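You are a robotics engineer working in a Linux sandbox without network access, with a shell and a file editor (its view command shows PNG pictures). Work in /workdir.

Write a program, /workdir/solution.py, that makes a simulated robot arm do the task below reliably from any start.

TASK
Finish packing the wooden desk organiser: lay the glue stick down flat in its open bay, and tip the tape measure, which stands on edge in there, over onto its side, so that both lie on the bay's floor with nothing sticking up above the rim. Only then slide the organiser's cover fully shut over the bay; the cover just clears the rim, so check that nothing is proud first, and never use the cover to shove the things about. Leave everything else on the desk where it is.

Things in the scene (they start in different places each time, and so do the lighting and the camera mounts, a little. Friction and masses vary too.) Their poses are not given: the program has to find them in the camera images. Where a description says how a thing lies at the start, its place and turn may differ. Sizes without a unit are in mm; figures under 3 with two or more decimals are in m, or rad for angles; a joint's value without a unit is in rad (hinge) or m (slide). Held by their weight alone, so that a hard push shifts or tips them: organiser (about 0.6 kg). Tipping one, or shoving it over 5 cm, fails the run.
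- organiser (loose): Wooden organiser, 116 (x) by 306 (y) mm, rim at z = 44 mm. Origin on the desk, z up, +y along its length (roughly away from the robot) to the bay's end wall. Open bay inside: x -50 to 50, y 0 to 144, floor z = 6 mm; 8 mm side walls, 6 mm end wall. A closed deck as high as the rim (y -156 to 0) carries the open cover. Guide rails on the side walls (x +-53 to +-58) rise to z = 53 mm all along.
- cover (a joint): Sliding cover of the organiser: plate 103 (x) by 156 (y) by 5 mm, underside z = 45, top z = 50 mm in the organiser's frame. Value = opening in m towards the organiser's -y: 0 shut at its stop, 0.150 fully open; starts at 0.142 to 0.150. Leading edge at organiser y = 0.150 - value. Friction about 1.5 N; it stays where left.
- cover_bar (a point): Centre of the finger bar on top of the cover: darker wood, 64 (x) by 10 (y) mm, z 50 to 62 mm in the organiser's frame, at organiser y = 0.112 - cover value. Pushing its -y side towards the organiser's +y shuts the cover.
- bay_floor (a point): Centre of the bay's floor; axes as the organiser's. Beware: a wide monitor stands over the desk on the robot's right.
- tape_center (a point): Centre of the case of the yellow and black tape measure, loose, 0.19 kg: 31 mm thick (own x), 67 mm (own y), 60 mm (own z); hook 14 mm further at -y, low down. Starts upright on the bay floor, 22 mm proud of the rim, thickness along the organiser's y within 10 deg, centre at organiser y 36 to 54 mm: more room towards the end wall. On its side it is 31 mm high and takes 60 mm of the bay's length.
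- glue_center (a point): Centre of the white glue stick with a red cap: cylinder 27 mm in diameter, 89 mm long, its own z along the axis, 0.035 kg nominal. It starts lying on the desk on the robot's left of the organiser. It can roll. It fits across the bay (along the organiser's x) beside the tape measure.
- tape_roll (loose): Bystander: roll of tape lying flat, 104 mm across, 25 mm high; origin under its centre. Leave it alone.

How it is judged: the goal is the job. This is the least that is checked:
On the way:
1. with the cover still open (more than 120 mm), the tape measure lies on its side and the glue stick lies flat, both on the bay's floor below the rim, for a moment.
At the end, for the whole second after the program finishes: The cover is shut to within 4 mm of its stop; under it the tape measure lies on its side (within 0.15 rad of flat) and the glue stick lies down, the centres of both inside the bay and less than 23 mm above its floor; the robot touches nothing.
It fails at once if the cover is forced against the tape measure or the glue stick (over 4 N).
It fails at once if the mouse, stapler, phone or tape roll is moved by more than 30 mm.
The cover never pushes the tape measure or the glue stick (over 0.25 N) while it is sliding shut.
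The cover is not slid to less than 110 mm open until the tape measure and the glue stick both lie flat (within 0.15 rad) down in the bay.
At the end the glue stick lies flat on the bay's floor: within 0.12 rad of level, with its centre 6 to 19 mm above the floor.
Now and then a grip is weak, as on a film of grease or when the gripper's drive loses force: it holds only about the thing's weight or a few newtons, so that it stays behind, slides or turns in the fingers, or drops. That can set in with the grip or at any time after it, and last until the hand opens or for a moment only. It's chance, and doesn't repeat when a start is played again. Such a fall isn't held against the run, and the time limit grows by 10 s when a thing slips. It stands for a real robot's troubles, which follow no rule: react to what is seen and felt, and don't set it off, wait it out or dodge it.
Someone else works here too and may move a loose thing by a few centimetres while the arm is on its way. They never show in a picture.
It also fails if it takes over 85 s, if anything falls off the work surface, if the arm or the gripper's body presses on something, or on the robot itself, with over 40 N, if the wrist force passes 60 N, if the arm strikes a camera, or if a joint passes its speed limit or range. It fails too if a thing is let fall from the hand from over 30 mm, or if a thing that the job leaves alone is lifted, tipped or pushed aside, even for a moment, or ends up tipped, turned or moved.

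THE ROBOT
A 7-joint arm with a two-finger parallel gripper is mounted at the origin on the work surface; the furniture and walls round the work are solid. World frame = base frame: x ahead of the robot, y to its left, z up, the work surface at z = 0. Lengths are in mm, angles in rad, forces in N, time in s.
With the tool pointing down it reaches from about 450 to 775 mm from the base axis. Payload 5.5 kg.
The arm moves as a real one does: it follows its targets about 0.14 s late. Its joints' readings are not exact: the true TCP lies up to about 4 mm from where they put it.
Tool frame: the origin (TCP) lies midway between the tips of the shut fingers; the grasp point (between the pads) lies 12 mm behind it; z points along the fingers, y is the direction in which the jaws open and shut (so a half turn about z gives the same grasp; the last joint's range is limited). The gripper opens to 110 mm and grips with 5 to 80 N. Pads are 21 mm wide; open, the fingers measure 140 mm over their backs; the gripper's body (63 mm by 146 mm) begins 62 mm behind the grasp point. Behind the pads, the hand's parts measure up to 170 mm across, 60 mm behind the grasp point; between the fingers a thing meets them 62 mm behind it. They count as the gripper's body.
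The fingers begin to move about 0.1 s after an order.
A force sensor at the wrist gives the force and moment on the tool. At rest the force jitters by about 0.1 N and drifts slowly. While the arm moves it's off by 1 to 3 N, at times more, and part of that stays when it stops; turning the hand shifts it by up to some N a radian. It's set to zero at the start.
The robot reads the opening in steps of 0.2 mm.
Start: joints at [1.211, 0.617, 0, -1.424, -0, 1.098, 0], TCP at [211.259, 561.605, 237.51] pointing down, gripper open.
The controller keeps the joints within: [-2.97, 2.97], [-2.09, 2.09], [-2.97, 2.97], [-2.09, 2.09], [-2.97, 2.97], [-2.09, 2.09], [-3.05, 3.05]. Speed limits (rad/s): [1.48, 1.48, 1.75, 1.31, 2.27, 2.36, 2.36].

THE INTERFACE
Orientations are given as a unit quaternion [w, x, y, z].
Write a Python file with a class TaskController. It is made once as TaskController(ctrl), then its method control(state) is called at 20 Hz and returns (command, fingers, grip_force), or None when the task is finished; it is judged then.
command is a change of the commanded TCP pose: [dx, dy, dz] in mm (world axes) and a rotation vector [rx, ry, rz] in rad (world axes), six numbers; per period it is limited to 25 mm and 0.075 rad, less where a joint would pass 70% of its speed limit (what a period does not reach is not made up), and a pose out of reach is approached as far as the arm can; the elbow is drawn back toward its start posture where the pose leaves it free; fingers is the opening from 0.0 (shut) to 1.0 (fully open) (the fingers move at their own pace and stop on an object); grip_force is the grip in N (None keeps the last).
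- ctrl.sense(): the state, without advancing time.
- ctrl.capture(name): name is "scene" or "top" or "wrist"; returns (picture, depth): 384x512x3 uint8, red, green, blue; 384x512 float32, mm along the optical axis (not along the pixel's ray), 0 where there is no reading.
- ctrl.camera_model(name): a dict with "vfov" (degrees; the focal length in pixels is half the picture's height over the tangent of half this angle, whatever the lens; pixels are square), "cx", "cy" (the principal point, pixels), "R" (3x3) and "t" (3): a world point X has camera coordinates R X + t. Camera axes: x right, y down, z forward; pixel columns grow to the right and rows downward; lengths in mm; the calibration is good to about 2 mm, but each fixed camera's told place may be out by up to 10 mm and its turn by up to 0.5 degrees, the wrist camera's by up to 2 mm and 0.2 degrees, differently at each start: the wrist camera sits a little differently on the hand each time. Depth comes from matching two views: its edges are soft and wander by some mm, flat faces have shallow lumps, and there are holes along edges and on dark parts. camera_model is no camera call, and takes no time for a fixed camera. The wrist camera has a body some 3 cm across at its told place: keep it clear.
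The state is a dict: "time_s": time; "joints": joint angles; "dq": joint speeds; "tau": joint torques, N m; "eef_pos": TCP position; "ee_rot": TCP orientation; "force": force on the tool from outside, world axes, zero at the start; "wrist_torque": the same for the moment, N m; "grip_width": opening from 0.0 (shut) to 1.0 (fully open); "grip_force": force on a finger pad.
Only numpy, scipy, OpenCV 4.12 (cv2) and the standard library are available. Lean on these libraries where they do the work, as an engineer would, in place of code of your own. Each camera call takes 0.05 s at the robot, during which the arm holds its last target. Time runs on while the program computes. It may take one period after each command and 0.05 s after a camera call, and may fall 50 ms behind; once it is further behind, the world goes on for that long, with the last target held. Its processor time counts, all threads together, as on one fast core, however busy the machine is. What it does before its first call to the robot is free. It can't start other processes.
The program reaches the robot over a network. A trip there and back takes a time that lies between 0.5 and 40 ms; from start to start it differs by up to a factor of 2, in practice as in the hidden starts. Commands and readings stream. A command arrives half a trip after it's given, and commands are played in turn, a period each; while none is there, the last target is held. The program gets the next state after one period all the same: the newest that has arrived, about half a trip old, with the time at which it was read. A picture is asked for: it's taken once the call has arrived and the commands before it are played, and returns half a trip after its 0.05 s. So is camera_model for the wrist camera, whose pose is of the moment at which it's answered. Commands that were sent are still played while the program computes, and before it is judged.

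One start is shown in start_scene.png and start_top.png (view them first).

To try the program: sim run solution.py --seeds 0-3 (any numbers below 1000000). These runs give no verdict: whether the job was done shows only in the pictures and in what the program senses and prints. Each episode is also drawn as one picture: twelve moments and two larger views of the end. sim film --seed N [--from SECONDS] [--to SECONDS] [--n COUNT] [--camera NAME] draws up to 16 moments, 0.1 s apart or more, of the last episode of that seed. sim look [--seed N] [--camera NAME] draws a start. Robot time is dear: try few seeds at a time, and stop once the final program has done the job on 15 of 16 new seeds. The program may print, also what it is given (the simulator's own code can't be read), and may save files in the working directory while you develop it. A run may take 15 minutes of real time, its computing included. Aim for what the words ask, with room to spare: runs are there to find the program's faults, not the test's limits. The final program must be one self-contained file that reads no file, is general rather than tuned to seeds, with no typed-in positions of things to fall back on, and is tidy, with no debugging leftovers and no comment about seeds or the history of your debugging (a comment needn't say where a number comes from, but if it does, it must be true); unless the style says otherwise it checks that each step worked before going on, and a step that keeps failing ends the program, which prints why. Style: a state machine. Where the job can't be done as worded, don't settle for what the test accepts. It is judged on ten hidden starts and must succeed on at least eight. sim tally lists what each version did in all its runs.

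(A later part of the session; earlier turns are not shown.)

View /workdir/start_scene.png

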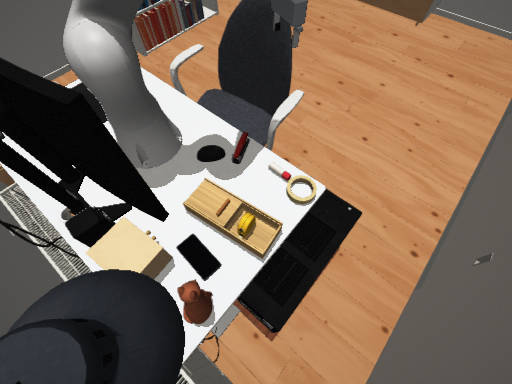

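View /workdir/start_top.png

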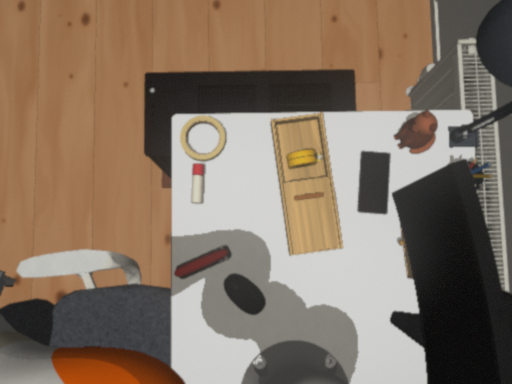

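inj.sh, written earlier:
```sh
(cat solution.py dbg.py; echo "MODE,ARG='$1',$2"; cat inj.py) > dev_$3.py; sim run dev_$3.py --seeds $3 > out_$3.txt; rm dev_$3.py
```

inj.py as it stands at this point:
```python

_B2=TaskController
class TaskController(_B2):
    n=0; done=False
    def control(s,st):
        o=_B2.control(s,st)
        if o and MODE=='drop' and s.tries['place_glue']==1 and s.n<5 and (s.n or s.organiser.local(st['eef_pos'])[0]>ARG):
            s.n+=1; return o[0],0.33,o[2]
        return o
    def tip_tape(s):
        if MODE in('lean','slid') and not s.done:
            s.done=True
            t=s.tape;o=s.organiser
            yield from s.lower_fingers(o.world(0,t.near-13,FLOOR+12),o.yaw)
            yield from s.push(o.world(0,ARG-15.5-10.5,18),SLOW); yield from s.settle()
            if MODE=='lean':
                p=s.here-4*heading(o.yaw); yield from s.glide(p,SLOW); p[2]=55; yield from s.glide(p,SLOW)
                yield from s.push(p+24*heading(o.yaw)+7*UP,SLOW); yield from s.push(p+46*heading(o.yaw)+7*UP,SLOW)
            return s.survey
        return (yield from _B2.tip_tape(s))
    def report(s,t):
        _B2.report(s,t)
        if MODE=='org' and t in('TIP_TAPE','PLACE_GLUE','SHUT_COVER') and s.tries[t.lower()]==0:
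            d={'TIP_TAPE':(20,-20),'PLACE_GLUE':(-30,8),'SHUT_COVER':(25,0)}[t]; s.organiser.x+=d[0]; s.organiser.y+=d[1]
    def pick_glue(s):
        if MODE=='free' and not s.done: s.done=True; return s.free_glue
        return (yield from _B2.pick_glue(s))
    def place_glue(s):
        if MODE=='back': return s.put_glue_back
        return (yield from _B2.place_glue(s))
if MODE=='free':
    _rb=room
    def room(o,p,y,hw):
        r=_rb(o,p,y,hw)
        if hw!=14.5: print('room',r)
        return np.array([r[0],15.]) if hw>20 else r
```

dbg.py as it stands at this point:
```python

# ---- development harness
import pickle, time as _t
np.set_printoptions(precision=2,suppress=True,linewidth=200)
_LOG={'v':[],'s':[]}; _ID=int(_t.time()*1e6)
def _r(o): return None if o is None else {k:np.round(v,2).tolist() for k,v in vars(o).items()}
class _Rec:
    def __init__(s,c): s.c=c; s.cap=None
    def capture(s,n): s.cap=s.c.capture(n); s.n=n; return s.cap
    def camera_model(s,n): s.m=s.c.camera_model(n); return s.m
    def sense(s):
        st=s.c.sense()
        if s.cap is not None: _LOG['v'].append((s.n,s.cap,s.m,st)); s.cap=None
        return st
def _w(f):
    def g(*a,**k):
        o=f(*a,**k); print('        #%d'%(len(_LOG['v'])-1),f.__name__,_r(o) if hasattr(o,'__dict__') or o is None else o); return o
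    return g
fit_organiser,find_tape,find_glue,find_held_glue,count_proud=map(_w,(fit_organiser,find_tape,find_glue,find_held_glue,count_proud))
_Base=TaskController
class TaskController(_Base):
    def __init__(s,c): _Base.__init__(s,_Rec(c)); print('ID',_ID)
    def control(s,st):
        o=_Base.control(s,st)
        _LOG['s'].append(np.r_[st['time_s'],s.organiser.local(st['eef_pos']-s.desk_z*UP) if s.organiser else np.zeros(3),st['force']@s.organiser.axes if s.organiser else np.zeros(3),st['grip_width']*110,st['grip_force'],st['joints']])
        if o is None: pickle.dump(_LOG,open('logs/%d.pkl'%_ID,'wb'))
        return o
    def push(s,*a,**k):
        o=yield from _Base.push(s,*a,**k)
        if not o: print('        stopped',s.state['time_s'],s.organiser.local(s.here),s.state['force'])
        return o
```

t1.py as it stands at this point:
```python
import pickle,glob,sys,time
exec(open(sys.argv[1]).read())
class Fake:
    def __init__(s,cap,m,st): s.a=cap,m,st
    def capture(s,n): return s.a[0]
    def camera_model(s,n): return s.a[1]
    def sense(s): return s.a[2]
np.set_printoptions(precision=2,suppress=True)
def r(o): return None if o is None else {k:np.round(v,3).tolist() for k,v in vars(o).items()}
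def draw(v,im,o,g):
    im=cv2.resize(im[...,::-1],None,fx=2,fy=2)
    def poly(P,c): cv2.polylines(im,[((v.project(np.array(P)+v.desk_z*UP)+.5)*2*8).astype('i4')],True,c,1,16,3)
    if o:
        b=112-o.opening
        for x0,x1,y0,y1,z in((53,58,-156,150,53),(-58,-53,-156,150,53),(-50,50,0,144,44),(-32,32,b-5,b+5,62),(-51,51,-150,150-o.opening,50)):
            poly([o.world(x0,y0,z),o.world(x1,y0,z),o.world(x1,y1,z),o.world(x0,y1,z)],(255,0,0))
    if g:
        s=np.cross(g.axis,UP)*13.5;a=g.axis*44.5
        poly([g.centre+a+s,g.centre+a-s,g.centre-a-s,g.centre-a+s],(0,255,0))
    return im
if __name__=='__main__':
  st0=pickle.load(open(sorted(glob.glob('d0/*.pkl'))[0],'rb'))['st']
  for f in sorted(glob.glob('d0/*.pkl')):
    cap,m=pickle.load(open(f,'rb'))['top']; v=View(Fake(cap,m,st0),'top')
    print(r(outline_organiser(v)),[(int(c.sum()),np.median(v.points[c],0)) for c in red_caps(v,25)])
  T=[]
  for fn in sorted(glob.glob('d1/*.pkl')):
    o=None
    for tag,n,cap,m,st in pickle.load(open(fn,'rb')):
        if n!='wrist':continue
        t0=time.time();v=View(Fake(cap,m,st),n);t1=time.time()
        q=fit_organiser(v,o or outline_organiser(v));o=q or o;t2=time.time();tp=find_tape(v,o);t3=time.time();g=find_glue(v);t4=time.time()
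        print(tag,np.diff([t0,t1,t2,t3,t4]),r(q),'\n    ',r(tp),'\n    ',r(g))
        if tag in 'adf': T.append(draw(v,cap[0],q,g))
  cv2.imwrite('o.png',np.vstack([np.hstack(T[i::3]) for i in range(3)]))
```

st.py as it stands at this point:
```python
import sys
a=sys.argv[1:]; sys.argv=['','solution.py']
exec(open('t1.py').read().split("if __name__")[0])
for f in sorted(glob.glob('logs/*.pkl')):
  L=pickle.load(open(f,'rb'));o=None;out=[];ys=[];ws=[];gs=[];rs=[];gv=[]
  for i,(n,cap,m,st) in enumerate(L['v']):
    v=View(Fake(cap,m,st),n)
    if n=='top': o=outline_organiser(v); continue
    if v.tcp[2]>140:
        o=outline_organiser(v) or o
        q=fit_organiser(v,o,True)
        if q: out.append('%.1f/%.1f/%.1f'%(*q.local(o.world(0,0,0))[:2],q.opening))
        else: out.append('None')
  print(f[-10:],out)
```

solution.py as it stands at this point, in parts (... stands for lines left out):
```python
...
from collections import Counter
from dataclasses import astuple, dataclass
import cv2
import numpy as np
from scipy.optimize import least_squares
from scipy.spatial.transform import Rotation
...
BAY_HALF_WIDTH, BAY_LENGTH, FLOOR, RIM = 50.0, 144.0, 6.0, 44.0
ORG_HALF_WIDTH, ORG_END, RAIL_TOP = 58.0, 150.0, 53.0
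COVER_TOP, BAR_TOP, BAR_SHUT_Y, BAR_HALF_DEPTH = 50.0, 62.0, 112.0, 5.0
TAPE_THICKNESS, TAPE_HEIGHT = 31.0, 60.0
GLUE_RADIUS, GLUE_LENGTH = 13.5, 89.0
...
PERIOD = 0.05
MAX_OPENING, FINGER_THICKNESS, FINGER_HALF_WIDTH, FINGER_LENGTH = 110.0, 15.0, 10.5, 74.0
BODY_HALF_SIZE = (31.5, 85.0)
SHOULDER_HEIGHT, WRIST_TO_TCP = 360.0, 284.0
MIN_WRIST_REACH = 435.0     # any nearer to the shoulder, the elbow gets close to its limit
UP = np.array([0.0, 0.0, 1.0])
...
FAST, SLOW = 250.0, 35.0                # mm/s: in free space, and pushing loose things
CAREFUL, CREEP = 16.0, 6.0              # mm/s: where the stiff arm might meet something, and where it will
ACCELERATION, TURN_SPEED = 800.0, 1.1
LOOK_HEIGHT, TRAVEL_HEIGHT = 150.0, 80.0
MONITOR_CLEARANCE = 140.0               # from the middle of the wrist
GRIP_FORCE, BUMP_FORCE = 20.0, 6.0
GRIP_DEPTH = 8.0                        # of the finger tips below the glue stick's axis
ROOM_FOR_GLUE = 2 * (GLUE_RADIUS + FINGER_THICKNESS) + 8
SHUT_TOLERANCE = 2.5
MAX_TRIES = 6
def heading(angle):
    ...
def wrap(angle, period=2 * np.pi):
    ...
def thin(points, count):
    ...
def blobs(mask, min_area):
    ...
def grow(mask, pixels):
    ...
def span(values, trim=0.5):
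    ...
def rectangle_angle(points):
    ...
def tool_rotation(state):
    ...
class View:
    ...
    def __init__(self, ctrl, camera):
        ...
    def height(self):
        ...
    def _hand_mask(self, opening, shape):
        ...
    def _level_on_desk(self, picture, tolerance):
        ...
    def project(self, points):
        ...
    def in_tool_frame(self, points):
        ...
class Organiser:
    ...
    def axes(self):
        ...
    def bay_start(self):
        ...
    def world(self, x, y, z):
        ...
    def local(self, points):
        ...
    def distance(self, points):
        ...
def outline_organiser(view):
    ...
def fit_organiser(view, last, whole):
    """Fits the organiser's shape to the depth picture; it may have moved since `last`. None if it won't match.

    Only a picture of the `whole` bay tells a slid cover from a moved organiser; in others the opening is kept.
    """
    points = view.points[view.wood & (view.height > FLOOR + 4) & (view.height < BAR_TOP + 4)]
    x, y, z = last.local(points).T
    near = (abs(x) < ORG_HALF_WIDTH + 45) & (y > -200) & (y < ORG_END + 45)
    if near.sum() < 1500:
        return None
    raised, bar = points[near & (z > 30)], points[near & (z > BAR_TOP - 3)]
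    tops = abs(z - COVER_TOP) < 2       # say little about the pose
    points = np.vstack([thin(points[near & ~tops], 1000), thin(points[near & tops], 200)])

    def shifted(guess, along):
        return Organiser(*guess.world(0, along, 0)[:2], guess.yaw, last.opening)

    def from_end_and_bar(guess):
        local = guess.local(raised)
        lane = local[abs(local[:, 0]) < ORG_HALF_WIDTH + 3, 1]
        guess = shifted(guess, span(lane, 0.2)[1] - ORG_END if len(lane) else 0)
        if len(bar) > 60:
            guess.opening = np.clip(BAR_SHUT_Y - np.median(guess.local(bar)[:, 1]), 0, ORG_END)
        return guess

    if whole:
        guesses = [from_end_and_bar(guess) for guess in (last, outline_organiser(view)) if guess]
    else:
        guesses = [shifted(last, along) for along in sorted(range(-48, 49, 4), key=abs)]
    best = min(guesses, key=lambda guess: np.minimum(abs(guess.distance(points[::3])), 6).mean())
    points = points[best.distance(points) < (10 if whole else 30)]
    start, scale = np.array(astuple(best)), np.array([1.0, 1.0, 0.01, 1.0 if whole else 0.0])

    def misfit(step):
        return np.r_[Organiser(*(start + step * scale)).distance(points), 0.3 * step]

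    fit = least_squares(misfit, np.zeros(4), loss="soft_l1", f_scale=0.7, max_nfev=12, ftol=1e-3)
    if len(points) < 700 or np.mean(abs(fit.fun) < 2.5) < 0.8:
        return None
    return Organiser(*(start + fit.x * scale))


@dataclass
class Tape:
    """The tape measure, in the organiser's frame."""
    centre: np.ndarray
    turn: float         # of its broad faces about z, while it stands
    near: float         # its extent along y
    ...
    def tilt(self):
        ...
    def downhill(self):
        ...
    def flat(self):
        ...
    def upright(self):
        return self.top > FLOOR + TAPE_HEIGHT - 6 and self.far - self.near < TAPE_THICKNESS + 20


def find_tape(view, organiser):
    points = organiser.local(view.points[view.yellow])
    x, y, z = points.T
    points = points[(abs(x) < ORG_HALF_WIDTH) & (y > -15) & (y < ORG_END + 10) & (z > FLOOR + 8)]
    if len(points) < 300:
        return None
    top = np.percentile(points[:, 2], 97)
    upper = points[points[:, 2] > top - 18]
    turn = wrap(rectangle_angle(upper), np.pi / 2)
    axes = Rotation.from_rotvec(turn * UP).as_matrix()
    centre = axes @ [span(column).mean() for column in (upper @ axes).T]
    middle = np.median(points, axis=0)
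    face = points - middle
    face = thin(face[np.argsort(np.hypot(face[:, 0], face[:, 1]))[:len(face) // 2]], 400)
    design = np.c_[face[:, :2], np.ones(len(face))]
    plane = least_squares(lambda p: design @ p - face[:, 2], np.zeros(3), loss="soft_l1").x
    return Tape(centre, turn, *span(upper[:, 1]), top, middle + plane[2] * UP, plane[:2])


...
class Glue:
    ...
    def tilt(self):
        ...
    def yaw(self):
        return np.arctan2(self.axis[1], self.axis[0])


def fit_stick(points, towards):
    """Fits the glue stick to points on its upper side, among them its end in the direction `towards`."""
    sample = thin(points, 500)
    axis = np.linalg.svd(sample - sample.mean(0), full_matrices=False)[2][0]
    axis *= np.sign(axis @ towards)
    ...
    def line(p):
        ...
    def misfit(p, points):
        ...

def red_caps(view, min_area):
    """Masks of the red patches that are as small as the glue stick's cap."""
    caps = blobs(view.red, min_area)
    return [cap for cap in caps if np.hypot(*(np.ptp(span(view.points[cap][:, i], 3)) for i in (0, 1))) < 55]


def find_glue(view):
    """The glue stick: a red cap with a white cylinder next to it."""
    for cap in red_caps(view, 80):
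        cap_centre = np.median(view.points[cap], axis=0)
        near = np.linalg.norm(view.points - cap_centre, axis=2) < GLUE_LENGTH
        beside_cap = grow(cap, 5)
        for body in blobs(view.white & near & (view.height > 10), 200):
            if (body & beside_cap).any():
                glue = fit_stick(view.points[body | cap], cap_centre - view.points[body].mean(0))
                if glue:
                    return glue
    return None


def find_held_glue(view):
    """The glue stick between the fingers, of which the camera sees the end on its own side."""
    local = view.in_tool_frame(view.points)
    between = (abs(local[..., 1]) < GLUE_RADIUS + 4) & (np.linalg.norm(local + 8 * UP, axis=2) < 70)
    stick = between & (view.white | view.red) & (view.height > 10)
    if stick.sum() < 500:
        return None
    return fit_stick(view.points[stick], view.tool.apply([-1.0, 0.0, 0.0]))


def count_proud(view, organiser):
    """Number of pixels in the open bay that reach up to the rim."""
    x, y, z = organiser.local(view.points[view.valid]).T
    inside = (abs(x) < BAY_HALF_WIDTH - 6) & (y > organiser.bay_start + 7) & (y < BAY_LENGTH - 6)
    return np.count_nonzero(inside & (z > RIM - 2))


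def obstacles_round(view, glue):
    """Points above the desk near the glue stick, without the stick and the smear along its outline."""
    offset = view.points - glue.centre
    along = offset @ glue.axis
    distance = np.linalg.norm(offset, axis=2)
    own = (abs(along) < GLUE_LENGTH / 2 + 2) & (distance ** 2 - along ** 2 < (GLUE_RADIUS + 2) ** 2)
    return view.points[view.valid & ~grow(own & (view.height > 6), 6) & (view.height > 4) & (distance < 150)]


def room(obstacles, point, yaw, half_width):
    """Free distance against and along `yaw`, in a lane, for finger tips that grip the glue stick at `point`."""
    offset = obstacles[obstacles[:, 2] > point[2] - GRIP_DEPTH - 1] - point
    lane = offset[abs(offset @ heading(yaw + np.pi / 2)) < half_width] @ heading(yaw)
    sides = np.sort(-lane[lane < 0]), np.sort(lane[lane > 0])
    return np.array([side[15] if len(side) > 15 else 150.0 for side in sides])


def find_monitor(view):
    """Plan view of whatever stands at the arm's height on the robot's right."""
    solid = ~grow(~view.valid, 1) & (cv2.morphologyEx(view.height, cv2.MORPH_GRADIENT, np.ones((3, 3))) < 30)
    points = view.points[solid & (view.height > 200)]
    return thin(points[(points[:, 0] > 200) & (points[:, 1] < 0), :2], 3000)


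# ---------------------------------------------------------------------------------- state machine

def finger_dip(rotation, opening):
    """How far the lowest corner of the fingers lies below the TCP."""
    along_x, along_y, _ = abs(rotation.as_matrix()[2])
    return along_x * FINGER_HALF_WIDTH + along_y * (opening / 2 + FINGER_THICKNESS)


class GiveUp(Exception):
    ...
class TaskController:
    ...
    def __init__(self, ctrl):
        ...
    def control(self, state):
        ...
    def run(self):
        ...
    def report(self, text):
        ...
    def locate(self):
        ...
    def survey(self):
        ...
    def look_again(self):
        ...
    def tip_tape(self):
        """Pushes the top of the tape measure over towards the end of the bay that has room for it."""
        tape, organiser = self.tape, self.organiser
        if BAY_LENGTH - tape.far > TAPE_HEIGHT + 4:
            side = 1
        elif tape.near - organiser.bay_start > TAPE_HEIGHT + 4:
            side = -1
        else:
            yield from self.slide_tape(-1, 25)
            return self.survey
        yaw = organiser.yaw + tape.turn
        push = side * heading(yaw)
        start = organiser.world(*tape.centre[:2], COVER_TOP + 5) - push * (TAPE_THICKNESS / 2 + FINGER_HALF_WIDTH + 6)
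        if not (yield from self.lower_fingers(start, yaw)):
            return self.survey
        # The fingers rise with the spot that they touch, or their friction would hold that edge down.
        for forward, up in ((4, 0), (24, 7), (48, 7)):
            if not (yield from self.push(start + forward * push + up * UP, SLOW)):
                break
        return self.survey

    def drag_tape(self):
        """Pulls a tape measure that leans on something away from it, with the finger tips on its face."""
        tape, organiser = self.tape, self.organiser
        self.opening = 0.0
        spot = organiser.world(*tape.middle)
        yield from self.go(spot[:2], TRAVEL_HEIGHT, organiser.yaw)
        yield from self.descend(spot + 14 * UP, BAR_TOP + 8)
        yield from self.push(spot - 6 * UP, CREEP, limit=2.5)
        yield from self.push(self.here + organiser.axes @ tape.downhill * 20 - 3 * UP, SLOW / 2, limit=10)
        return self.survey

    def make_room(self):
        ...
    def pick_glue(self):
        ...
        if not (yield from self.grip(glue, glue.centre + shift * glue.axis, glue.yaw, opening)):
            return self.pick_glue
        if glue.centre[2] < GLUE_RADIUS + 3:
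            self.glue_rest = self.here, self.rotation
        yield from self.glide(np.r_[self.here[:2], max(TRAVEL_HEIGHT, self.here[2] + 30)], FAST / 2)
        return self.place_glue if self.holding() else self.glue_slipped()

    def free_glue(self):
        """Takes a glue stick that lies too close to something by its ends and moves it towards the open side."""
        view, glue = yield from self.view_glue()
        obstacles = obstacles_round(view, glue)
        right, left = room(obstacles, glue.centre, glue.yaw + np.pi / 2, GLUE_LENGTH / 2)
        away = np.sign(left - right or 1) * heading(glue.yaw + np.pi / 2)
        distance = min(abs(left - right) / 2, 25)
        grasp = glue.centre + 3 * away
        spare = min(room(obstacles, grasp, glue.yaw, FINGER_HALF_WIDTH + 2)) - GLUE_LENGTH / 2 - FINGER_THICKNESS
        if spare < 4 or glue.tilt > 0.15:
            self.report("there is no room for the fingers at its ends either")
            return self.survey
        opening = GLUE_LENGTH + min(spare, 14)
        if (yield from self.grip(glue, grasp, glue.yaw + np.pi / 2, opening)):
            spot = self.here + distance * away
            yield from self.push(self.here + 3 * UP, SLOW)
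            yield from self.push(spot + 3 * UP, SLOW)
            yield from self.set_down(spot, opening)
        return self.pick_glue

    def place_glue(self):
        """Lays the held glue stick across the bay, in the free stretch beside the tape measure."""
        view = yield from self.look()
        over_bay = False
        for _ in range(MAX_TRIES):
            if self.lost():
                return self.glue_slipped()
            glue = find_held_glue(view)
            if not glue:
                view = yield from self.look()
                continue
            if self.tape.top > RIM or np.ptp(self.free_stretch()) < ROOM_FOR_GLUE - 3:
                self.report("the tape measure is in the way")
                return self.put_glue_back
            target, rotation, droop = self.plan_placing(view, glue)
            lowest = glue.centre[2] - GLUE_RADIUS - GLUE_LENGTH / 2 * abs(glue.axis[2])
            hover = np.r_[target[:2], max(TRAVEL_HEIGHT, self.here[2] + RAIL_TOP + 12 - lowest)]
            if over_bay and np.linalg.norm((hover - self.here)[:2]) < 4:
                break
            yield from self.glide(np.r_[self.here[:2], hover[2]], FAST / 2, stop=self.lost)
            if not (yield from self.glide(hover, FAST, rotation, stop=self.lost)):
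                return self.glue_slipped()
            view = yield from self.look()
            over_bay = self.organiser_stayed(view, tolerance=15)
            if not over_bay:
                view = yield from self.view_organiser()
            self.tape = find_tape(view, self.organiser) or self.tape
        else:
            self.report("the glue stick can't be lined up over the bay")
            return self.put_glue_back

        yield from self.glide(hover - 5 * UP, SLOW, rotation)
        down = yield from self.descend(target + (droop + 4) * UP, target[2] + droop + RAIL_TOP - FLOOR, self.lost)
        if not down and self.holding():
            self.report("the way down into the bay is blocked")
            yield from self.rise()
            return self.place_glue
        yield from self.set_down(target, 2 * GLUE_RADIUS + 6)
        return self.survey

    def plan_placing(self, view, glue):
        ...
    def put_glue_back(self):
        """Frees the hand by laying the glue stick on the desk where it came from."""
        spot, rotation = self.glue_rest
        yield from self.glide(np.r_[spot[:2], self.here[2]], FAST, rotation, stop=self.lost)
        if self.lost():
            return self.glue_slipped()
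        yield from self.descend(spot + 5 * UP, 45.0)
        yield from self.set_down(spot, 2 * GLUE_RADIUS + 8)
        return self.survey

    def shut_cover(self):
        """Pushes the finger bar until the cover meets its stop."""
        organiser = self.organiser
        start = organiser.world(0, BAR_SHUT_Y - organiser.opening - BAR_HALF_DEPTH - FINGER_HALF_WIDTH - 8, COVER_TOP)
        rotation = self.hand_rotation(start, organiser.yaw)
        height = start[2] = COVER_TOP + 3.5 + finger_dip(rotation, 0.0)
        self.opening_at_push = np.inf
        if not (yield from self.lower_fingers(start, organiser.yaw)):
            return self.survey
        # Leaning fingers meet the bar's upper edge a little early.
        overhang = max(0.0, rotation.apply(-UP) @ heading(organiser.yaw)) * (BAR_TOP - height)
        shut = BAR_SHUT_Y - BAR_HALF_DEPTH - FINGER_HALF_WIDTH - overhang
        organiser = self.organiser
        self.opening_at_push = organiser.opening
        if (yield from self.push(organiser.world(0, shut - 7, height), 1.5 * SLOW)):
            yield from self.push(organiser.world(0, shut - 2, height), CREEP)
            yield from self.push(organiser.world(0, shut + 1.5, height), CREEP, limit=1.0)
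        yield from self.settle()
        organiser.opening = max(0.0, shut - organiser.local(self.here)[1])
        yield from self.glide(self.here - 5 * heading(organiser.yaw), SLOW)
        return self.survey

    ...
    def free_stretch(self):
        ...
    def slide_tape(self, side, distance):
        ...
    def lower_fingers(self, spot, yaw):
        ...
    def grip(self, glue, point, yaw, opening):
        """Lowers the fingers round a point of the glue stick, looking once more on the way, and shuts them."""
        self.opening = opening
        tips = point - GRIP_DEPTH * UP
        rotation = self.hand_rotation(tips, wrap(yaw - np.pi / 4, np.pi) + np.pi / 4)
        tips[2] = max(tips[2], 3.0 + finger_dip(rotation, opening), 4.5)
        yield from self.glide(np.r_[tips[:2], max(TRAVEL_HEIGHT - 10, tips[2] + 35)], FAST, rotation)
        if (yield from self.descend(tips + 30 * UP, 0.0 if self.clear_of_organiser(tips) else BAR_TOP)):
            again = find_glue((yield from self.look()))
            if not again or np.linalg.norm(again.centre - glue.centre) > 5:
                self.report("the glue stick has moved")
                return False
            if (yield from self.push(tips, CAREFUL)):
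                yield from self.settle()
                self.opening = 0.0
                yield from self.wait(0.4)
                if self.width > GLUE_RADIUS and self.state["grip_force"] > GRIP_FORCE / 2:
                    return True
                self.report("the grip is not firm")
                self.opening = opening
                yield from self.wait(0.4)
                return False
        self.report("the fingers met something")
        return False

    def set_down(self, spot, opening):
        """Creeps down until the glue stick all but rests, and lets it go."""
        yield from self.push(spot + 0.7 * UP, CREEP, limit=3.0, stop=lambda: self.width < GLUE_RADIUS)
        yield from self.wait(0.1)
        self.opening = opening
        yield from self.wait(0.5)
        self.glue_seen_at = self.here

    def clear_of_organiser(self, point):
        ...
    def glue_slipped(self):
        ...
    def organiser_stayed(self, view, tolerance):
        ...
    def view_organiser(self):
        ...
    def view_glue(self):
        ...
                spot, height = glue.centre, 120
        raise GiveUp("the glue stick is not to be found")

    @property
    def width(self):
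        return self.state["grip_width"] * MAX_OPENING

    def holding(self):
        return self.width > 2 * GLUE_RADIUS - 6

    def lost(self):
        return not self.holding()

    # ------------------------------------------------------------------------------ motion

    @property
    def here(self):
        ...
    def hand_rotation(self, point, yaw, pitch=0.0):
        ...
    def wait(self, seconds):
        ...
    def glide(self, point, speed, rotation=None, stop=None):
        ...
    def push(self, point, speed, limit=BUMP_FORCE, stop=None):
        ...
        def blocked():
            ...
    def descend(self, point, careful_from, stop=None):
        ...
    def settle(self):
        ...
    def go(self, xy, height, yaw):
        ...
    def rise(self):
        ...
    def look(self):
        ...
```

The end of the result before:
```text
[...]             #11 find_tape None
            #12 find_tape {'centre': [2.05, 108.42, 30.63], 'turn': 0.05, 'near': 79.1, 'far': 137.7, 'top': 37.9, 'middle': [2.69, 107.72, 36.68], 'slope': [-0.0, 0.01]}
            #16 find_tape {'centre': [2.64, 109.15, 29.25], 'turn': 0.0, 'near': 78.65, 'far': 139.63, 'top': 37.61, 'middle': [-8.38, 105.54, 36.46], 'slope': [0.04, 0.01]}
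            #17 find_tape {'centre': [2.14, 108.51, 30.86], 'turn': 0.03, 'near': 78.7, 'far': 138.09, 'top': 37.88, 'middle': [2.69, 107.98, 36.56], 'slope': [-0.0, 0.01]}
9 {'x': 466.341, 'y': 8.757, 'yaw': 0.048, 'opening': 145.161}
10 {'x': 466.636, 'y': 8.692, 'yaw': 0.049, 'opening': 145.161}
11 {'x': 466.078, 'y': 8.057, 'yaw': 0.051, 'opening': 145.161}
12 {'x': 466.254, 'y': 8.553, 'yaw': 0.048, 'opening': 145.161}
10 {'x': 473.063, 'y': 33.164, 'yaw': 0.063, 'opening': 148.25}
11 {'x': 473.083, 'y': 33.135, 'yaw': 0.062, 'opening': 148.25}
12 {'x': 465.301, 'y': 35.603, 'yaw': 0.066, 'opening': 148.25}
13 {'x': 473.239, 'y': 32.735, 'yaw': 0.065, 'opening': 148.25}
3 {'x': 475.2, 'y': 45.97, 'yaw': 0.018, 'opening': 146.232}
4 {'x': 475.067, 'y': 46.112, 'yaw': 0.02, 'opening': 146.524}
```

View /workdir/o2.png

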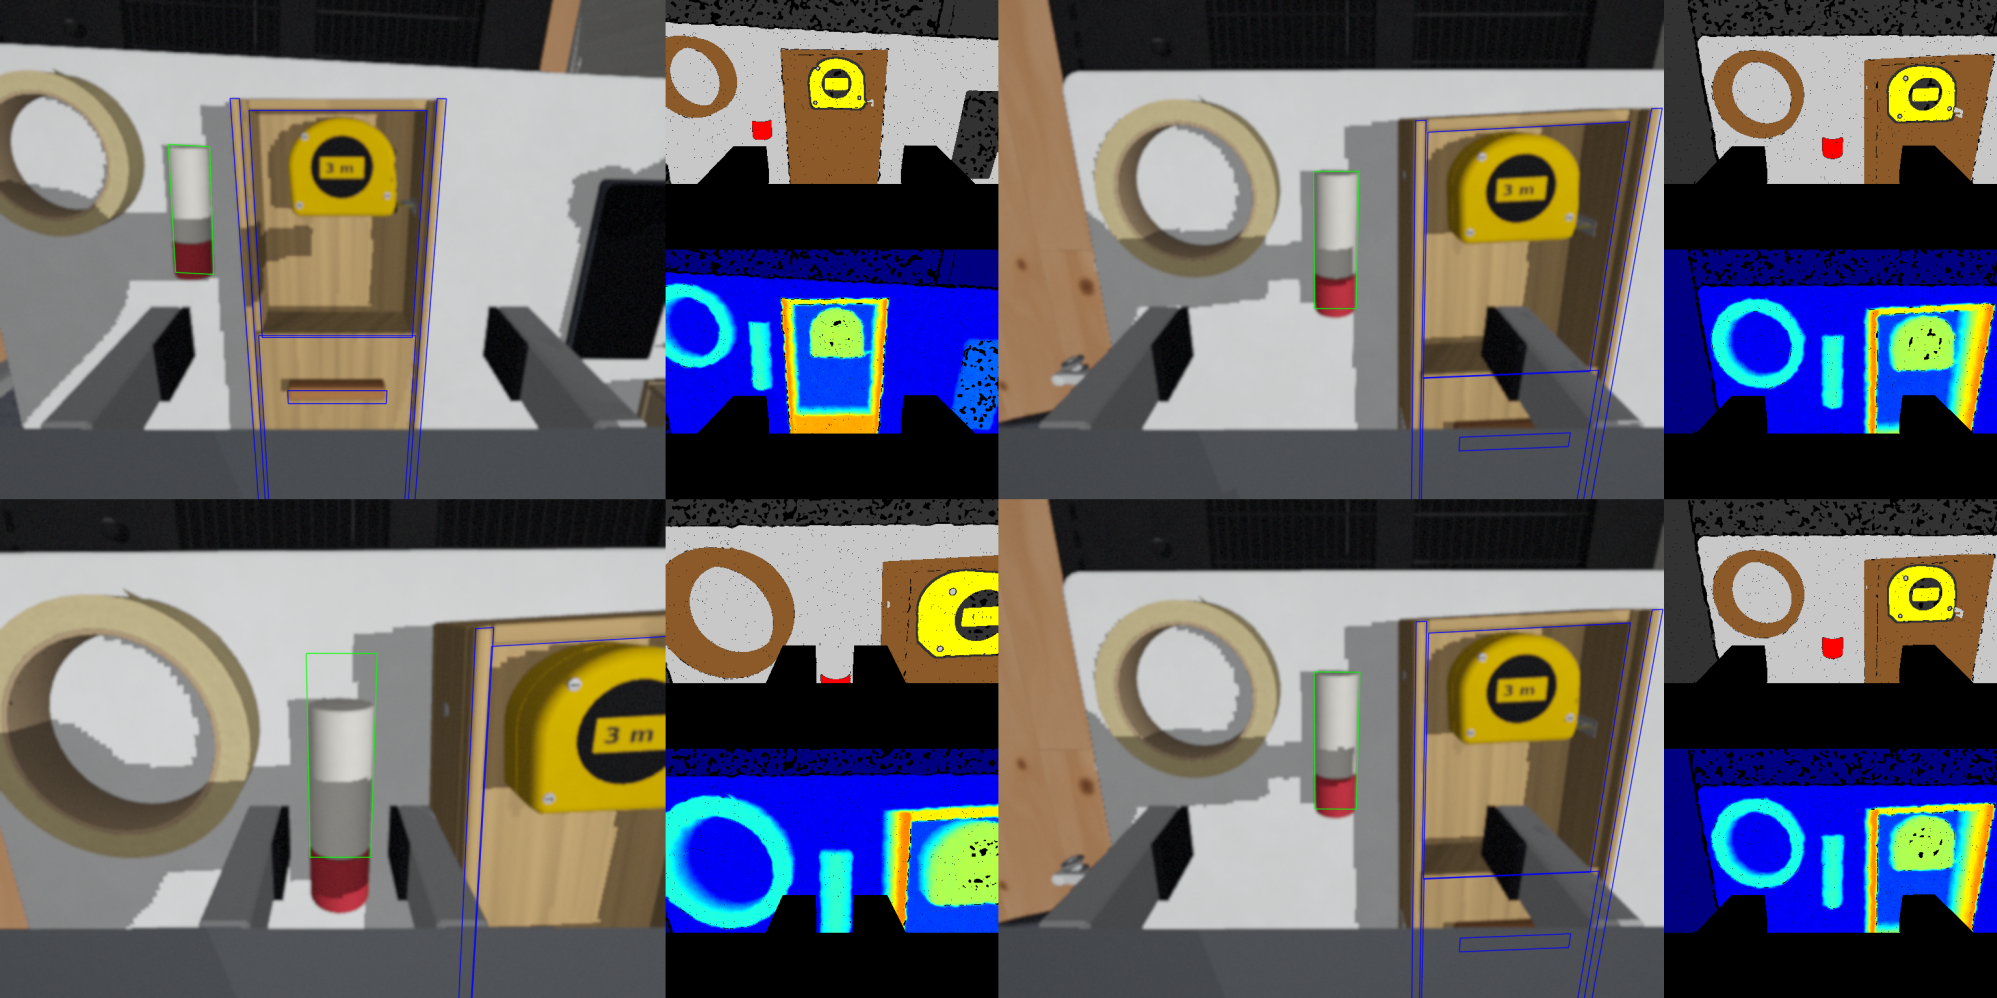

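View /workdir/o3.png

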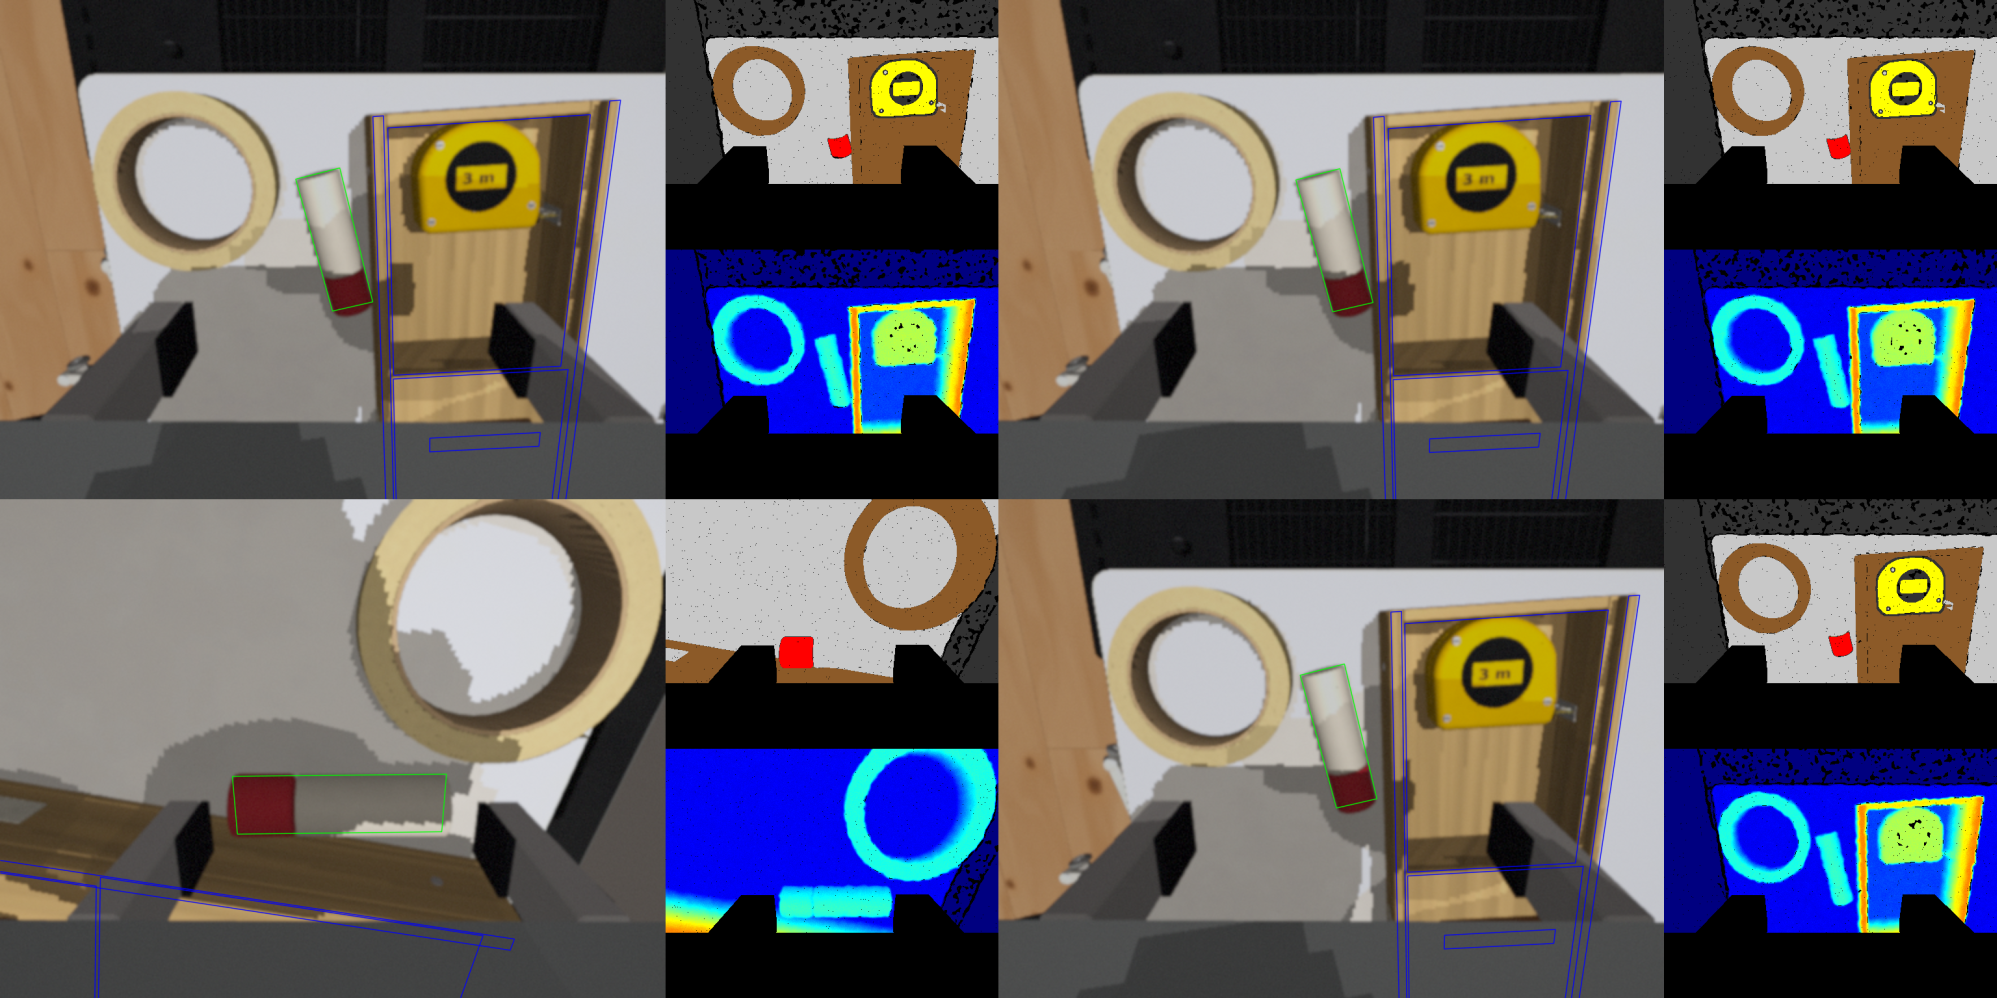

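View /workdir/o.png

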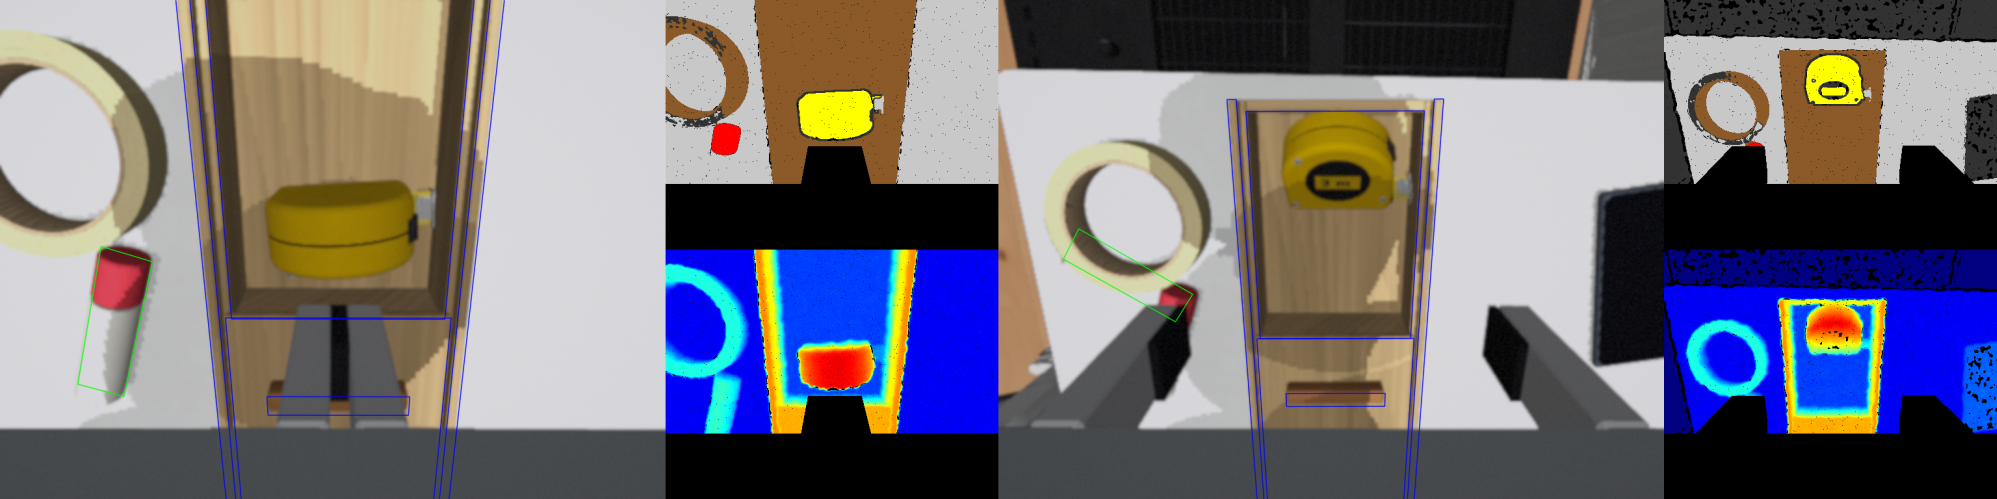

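```bash
cd /workdir; python3 - <<'E'
exec(open('ed.py').read())
rep('def find_glue(view)','def count_proud','''def find_glue(view):
    """The glue stick: a red cap with a white cylinder in line with it."""
    white = cv2.morphologyEx((view.white & (view.height > 10)).astype(np.uint8), cv2.MORPH_OPEN, np.ones((5, 5))) > 0
    for cap in red_caps(view, 80):
        cap_centre = np.median(view.points[cap], axis=0)
        near = np.linalg.norm(view.points - cap_centre, axis=2) < GLUE_LENGTH
        beside_cap = grow(cap, 6)
        for body in blobs(white & near, 200):
            if (body & beside_cap).any():
                glue = fit_stick(view.points[body | cap], cap_centre - view.points[body].mean(0))
                if glue and all(glue.covers(view.points[part], 2).mean() > 0.7 for part in (cap, body)):
                    return glue
    return None


def find_glue_again(view, glue):
    """The glue stick if it still is about where it was; the end that faces the camera is enough."""
    stick = glue.covers(view.points, 6) & (view.white | view.red) & (view.height > 10)
    return fit_stick(view.points[stick], view.tool.apply([-1.0, 0.0, 0.0])) if stick.sum() > 500 else None


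def find_held_glue(view):
    """The glue stick between the fingers, of which the camera sees the end on its own side."""
    local = view.in_tool_frame(view.points)
    between = (abs(local[..., 1]) < GLUE_RADIUS + 4) & (np.linalg.norm(local + GRIP_DEPTH * UP, axis=2) < GLUE_LENGTH)
    ahead = local[..., 2] < 25 + np.maximum(0, -local[..., 0])      # leaves out what lies below the hand
    stick = between & ahead & (view.white | view.red) & (view.height > 10)
    return fit_stick(view.points[stick], view.tool.apply([-1.0, 0.0, 0.0])) if stick.sum() > 500 else None


''')
sub('''        return np.arctan2(self.axis[1], self.axis[0])
''','''        return np.arctan2(self.axis[1], self.axis[0])

    def covers(self, points, margin):
        offset = points - self.centre
        along = offset @ self.axis
        across_squared = (offset ** 2).sum(-1) - along ** 2
        return (abs(along) < GLUE_LENGTH / 2 + margin) & (across_squared < (GLUE_RADIUS + margin) ** 2)
''')
rep('''    offset = view.points - glue.centre
    along = offset''','def room(','''    own = grow(glue.covers(view.points, 2) & (view.height > 6), 6)
    near = np.linalg.norm(view.points - glue.centre, axis=2) < 150
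    return view.points[view.valid & near & ~own & (view.height > 4)]


''')
sub('def find_monitor','''def open_spot(view, glue):
    """The level shift to the nearest bare desk with room for fingers all round the glue stick, or None."""
    cell, half = 3.0, 70
    axes = np.array([heading(glue.yaw), heading(glue.yaw + np.pi / 2)])
    desk = view.points[view.valid & (abs(view.height) < 4)] - glue.centre
    cells = np.round(desk @ axes.T / cell).astype(int) + half
    bare = np.zeros((2 * half + 1,) * 2, np.uint8)
    bare[tuple(cells[((cells >= 0) & (cells <= 2 * half)).all(1)].T)] = 1
    along, across = abs(np.mgrid[-half:half + 1, -half:half + 1]) * cell
    bare[(along < GLUE_LENGTH / 2 + 3) & (across < GLUE_RADIUS + 3)] = 1
    bare = cv2.morphologyEx(bare, cv2.MORPH_CLOSE, np.ones((3, 3)))
    finger = FINGER_THICKNESS + 8
    needed = ((along < GLUE_LENGTH / 2 + finger) & (across < GLUE_RADIUS + 5)
              | (along < FINGER_HALF_WIDTH + 6) & (across < GLUE_RADIUS + finger))
    needed = needed[np.ix_(needed.any(1), needed.any(0))].astype(np.uint8)
    spots = (np.argwhere(cv2.erode(bare, needed, borderValue=0)) - half) * cell
    return spots[np.argmin(np.linalg.norm(spots, axis=1))] @ axes if len(spots) else None


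def find_monitor''')
rep('    def free_glue','    def place_glue','''    def free_glue(self):
        """Takes a glue stick that lies too close to something by its ends and moves it to bare desk."""
        view, glue = yield from self.view_glue()
        obstacles = obstacles_round(view, glue)
        right, left = room(obstacles, glue.centre, glue.yaw + np.pi / 2, GLUE_LENGTH / 2)
        grasp = glue.centre + np.clip((left - right) / 2, -3, 3) * heading(glue.yaw + np.pi / 2)
        spare = min(room(obstacles, grasp, glue.yaw, FINGER_HALF_WIDTH + 2)) - GLUE_LENGTH / 2 - FINGER_THICKNESS
        if spare < 4 or glue.tilt > 0.15:
            self.report("there is no room for the fingers at its ends either")
            return self.survey
        for offset in ((0, 0), (-70, 40), (-70, 110)):
            yield from self.go(glue.centre[:2] + offset, LOOK_HEIGHT + 30, 0.0)
            shift = open_spot((yield from self.look()), glue)
            if shift is not None:
                break
        else:
            raise GiveUp("there is no bare desk to move the glue stick to")
        opening = GLUE_LENGTH + min(spare, 14)
        if (yield from self.grip(glue, grasp, glue.yaw + np.pi / 2, opening)):
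            spot = self.here + shift - (glue.centre[2] - GLUE_RADIUS).clip(0) * UP
            yield from self.rise()
            yield from self.carry_to_desk(spot, self.hand_rotation(spot, grip_yaw(glue.yaw + np.pi / 2)), opening)
        return self.pick_glue

''')
rep('''        spot, rotation = self.glue_rest''','    def shut_cover','''        if not self.glue_rest:
            raise GiveUp("there is no known place to put the glue stick down")
        yield from self.carry_to_desk(*self.glue_rest, 2 * GLUE_RADIUS + 8)
        return self.survey

''')
sub('''    def set_down(''','''    def carry_to_desk(self, spot, rotation, opening):
        yield from self.glide(np.r_[spot[:2], self.here[2]], FAST, rotation, stop=self.lost)
        if self.holding():
            yield from self.descend(spot + 4 * UP, 35.0, self.lost)
            yield from self.set_down(spot, opening)

    def set_down(''')
sub("limit=3.0, stop=lambda: self.width < GLUE_RADIUS)","limit=3.0, stop=self.lost)")
sub("self.hand_rotation(tips, wrap(yaw - np.pi / 4, np.pi) + np.pi / 4)","self.hand_rotation(tips, grip_yaw(yaw))")
sub("def finger_dip",'''def grip_yaw(yaw):
    """Of the two hand turns that give the same grip, the one with the camera ahead or to the left."""
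    return wrap(yaw - np.pi / 4, np.pi) + np.pi / 4


def finger_dip''')
sub("again = find_glue((yield from self.look()))","again = find_glue_again((yield from self.look()), glue)")
sub("if self.width > GLUE_RADIUS and self.state","if self.holding() and self.state")
rep("    @property\n    def width","    def lost","""    def holding(self):
        return self.state["grip_width"] * MAX_OPENING > 2 * GLUE_RADIUS - 6

""")
# tape
sub('''    near: float ''','''    thickness: float    # of its upper part, between those faces
    near: float ''')
sub('''    centre = axes @ [span(column).mean() for column in (upper @ axes).T]
''','''    spans = np.array([span(column) for column in (upper @ axes).T])
    centre = axes @ spans.mean(1)
''')
sub("Tape(centre, turn, *span","Tape(centre, turn, np.ptp(spans[1]), *span")
sub('''        return self.top > FLOOR + TAPE_HEIGHT - 6 and self.far - self.near < TAPE_THICKNESS + 20''','''        """On edge, or leaning so steeply that its top is still well above the rim."""
        return self.top > FLOOR + TAPE_HEIGHT - 6''')
sub('''        start = organiser.world(*tape.centre[:2], COVER_TOP + 5) - push * (TAPE_THICKNESS / 2 + FINGER_HALF_WIDTH + 6)
''','''        start = organiser.world(*tape.centre[:2], (COVER_TOP if side > 0 else RIM) + 5)
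        start -= push * (tape.thickness / 2 + FINGER_HALF_WIDTH + 5)
''')
sub("self.here + organiser.axes @ tape.downhill * 20 - 3 * UP, SLOW / 2, limit=10)","self.here + organiser.axes @ tape.downhill * 20 - 3 * UP, CAREFUL, limit=10)")
save()
t=open('inj.py').read(); t=t.replace("        return np.array([r[0],15.]) if hw>20 else r","        return r"); open('inj.py','w').write(t)
t=open('dbg.py').read(); t=t.replace("count_proud=map","count_proud,open_spot,find_glue_again=map").replace("count_proud))","count_proud,open_spot,find_glue_again))"); open('dbg.py','w').write(t)
E
cat > rg.py <<'E'
import sys
sys.argv=['','solution.py']
exec(open('t1.py').read().split("if __name__")[0])
for f in sorted(glob.glob('logs/*.pkl')):
  L=pickle.load(open(f,'rb'));out=[]
  for i,(n,cap,m,st) in enumerate(L['v']):
    if n=='top': continue
    v=View(Fake(cap,m,st),n)
    if 22<st['grip_width']*110<28 and st['grip_force']>1:
        g=find_held_glue(v); out.append('H'+(str(v.in_tool_frame(g.centre).round(1)) if g else 'NONE'))
    elif 110<v.tcp[2]<130 or 140<v.tcp[2]:
        g=find_glue(v)
        if g or v.tcp[2]<130: out.append('%d:'%i+('%.0f,%.0f,%.1f'%tuple(g.centre) if g else 'NONE'))
  print(f[-10:-4],*out)
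E
python3 rg.py
sh inj.sh drop -112 30 & sh inj.sh drop -95 31 & sh inj.sh lean 88 32 & wait; cat out_3[0-2].txt > out.txt; grep -v '#' out.txt
```

```text
023946 4:431,208,12.4 H[ 0.3 -1.  -8. ] H[ 0.3 -1.  -8. ] 8:498,19,18.6
024511 1:423,205,12.3 3:423,205,12.5 5:423,205,12.6 6:424,207,12.4 H[ 0.6  1.4 -7.8] H[ 0.6  1.5 -7.8] 10:501,2,18.4 12:501,3,18.2
104360 6:453,222,12.5 8:452,222,12.4 H[-0.2 -1.  -8.4] H[-0.5 -0.6 -8.3] 12:503,-51,18.6
105443 6:392,242,12.4 H[ 0.1  0.5 -8.3] H[ 0.1  0.6 -8.2] 10:500,-8,18.4
193025 6:424,220,12.4 H[ 0.2  0.7 -8. ] H[ 0.2  0.4 -8.1] 10:514,44,18.3
268338 6:336,224,12.7 7:337,224,12.6 H[ 1.  -1.7 -7.7] H[ 0.7 -1.  -7.4] 11:510,-70,18.5
733592 6:446,157,12.6 H[ 0.4  1.  -8.3] H[ 0.2  1.3 -8.4] 10:510,-61,18.6
586578 7:387,190,12.4 H[ 0.4 -0.7 -7.8] H[ 0.4 -0.9 -7.7] 11:499,61,18.5
418280 6:402,155,12.3 H[ 1.2  0.3 -7.9] H[ 1.2  0.2 -7.9] 10:516,50,18.2
431131 6:446,157,12.4 H[ 0.5  1.2 -8.4] H[ 0.3  1.2 -8.4] 10:509,-61,18.7
460877 6:414,171,12.3 7:415,171,12.4 H[ 1.2 -1.5 -7.9] H[ 1.3 -1.5 -8.1] 11:513,-18,18.2
518535 6:337,224,12.6 7:337,224,12.6 H[ 0.7 -1.1 -7.6] H[ 0.7 -1.1 -7.6] 11:509,-70,18.5
355497 1:457,158,12.6 3:456,158,12.3 5:456,158,12.4 6:457,159,12.5 H[-0.2 -0.6 -8. ] H[-0.2 -0.6 -8.1] 10:509,-3,18.5
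564617 1:460,160,12.4 3:460,159,11.2 5:459,159,10.9 6:460,162,12.4 H[ 0.2  2.5 -7.9] H[ 0.1  2.  -7.8] 10:511,45,18.4
328256 1:413,196,12.5 3:414,196,11.8 5:413,196,12.0 6:413,199,12.4 H[-0.4  0.1 -7.9] 9:467,68,12.7 10:467,68,12.5 H[-0.4  0.1 -8. ] H[-0.4  0.  -7.9] 14:515,-27,18.4
727064 1:497,82,12.3 3:496,81,12.2 5:497,81,12.3 6:498,83,12.3 H[ 0.4 -0.5 -7.9] 9:507,-73,18.3
125271 1:454,214,12.6 3:453,215,12.4 5:453,215,12.4 6:454,216,12.5 H[ 0.2 -0.5 -8.1] 10:516,23,18.3
359389 4:484,220,12.4 5:484,220,12.5 H[ 0.3  0.1 -7.8] H[ 0.3  0.  -8. ] 9:506,-52,18.4
112134 1:429,130,12.8 6:429,132,14.1 9:429,130,12.5 H[-0.1  1.6 -8.3] H[ 0.   1.9 -8.5] H[-0.   1.5 -8.3] H[-0.1  1.5 -8.3] H[-0.2  1.6 -8.5] H[-0.1  2.1 -8.4] 17:502,35,18.5 19:501,35,18.4 20:501,36,18.6
781498 6:426,235,12.5 8:425,235,12.4 11:425,238,12.5 H[ 1.2  1.1 -8. ] H[ 1.2  1.5 -8.1] 15:508,-59,18.4
590974 1:440,238,12.4 3:440,238,12.5 5:440,238,12.5 6:440,238,12.7 H[ 0.4 -1.6 -8.3] 9:543,117,12.6 10:544,118,12.4 11:543,118,12.5 13:544,123,12.6 14:543,123,12.6 16:545,124,12.6 17:544,123,12.6 19:545,124,12.5 20:545,124,12.6 22:547,124,12.6 23:547,124,12.6
627538 6:399,212,12.5 H[ 1.   0.1 -8.2] 9:539,112,12.5 10:540,111,12.7 12:539,111,12.5 14:540,111,12.7 16:539,111,12.6 18:540,111,12.6
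651438 13:452,171,12.4 H[-0.3 -0.1 -8.2] H[-0.5  0.2 -8. ] 17:517,47,18.4
910346 1:487,245,12.4 3:487,245,12.4 5:485,245,12.4 7:487,245,12.5 8:488,247,12.6 H[ 0.4 -0.  -8. ] H[ 0.6 -0.1 -8.1] 12:505,48,18.6
913917 1:413,205,12.1 3:413,206,12.6 5:413,206,12.3 7:413,206,12.6 8:413,207,12.4 H[-0.3  1.  -8.2] H[-0.5  0.9 -8.3] 12:574,-12,18.5
222383 6:406,175,12.5 8:417,152,12.5 H[-0.1 -0.4 -8.2] H[-0.1 -0.3 -8.3] 12:515,-8,18.4
seed 30: ran (51.34 s, 0.39 s of it while the program computed)
  peaks (forces smoothed over 0.04 s; joint_speed as a share of its limit): {'wrist_N': 2.96, 'joint_speed': 0.57}
  printed:
    ID 1799226388589821
      0.0 s  LOCATE
      0.1 s  SURVEY
      3.2 s  TIP_TAPE
      6.9 s  SURVEY
      8.1 s  MAKE_ROOM
     13.3 s  SURVEY
     14.8 s  PICK_GLUE
     21.4 s  PLACE_GLUE
     23.1 s  the glue stick has slipped out
     23.1 s  SURVEY
     25.1 s  PICK_GLUE
     32.2 s  PLACE_GLUE
     39.3 s  SURVEY
     42.0 s  SHUT_COVER
            stopped 48.375 [ 0.06 95.02 54.42] [-2.   -0.33  1.29]
     48.7 s  SURVEY
     49.9 s  done: both things lie in the bay and the cover is shut
seed 30 drawn, picture: /workdir/pics/film_46_30.png
1 run
seed 31: ran (52.15 s, 0.42 s of it while the program computed)
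  peaks (forces smoothed over 0.04 s; joint_speed as a share of its limit): {'wrist_N': 2.99, 'joint_speed': 0.5}; upsets: ['glue_stick was moved 18 mm at 1.3 s']
  printed:
    ID 1799226388545380
      0.0 s  LOCATE
      0.1 s  SURVEY
      3.1 s  TIP_TAPE
      6.9 s  SURVEY
      8.1 s  MAKE_ROOM
     13.4 s  SURVEY
     14.9 s  PICK_GLUE
     21.3 s  PLACE_GLUE
     23.4 s  the glue stick has slipped out
     23.4 s  SURVEY
     25.3 s  PICK_GLUE
     34.1 s  PLACE_GLUE
     40.2 s  SURVEY
     42.9 s  SHUT_COVER
            stopped 49.2 [ 0.08 93.65 54.18] [-2.72 -0.61  1.3 ]
     49.5 s  SURVEY
     50.8 s  done: both things lie in the bay and the cover is shut
seed 31 drawn, picture: /workdir/pics/film_47_31.png
1 run
seed 32: ran (44.14 s, 0.15 s of it while the program computed)
  peaks (forces smoothed over 0.04 s; joint_speed as a share of its limit): {'wrist_N': 2.95, 'joint_speed': 0.47}
  printed:
    ID 1799226388398540
      0.0 s  LOCATE
      0.1 s  SURVEY
      3.8 s  TIP_TAPE
     12.5 s  SURVEY
     13.7 s  TIP_TAPE
     17.8 s  SURVEY
     19.0 s  PICK_GLUE
     25.0 s  PLACE_GLUE
     32.3 s  SURVEY
     35.0 s  SHUT_COVER
            stopped 41.1833 [ 0.12 93.82 54.05] [-2.46  0.07  1.05]
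     41.5 s  SURVEY
     42.7 s  done: both things lie in the bay and the cover is shut
seed 32 drawn, picture: /workdir/pics/film_45_32.png
1 run
```

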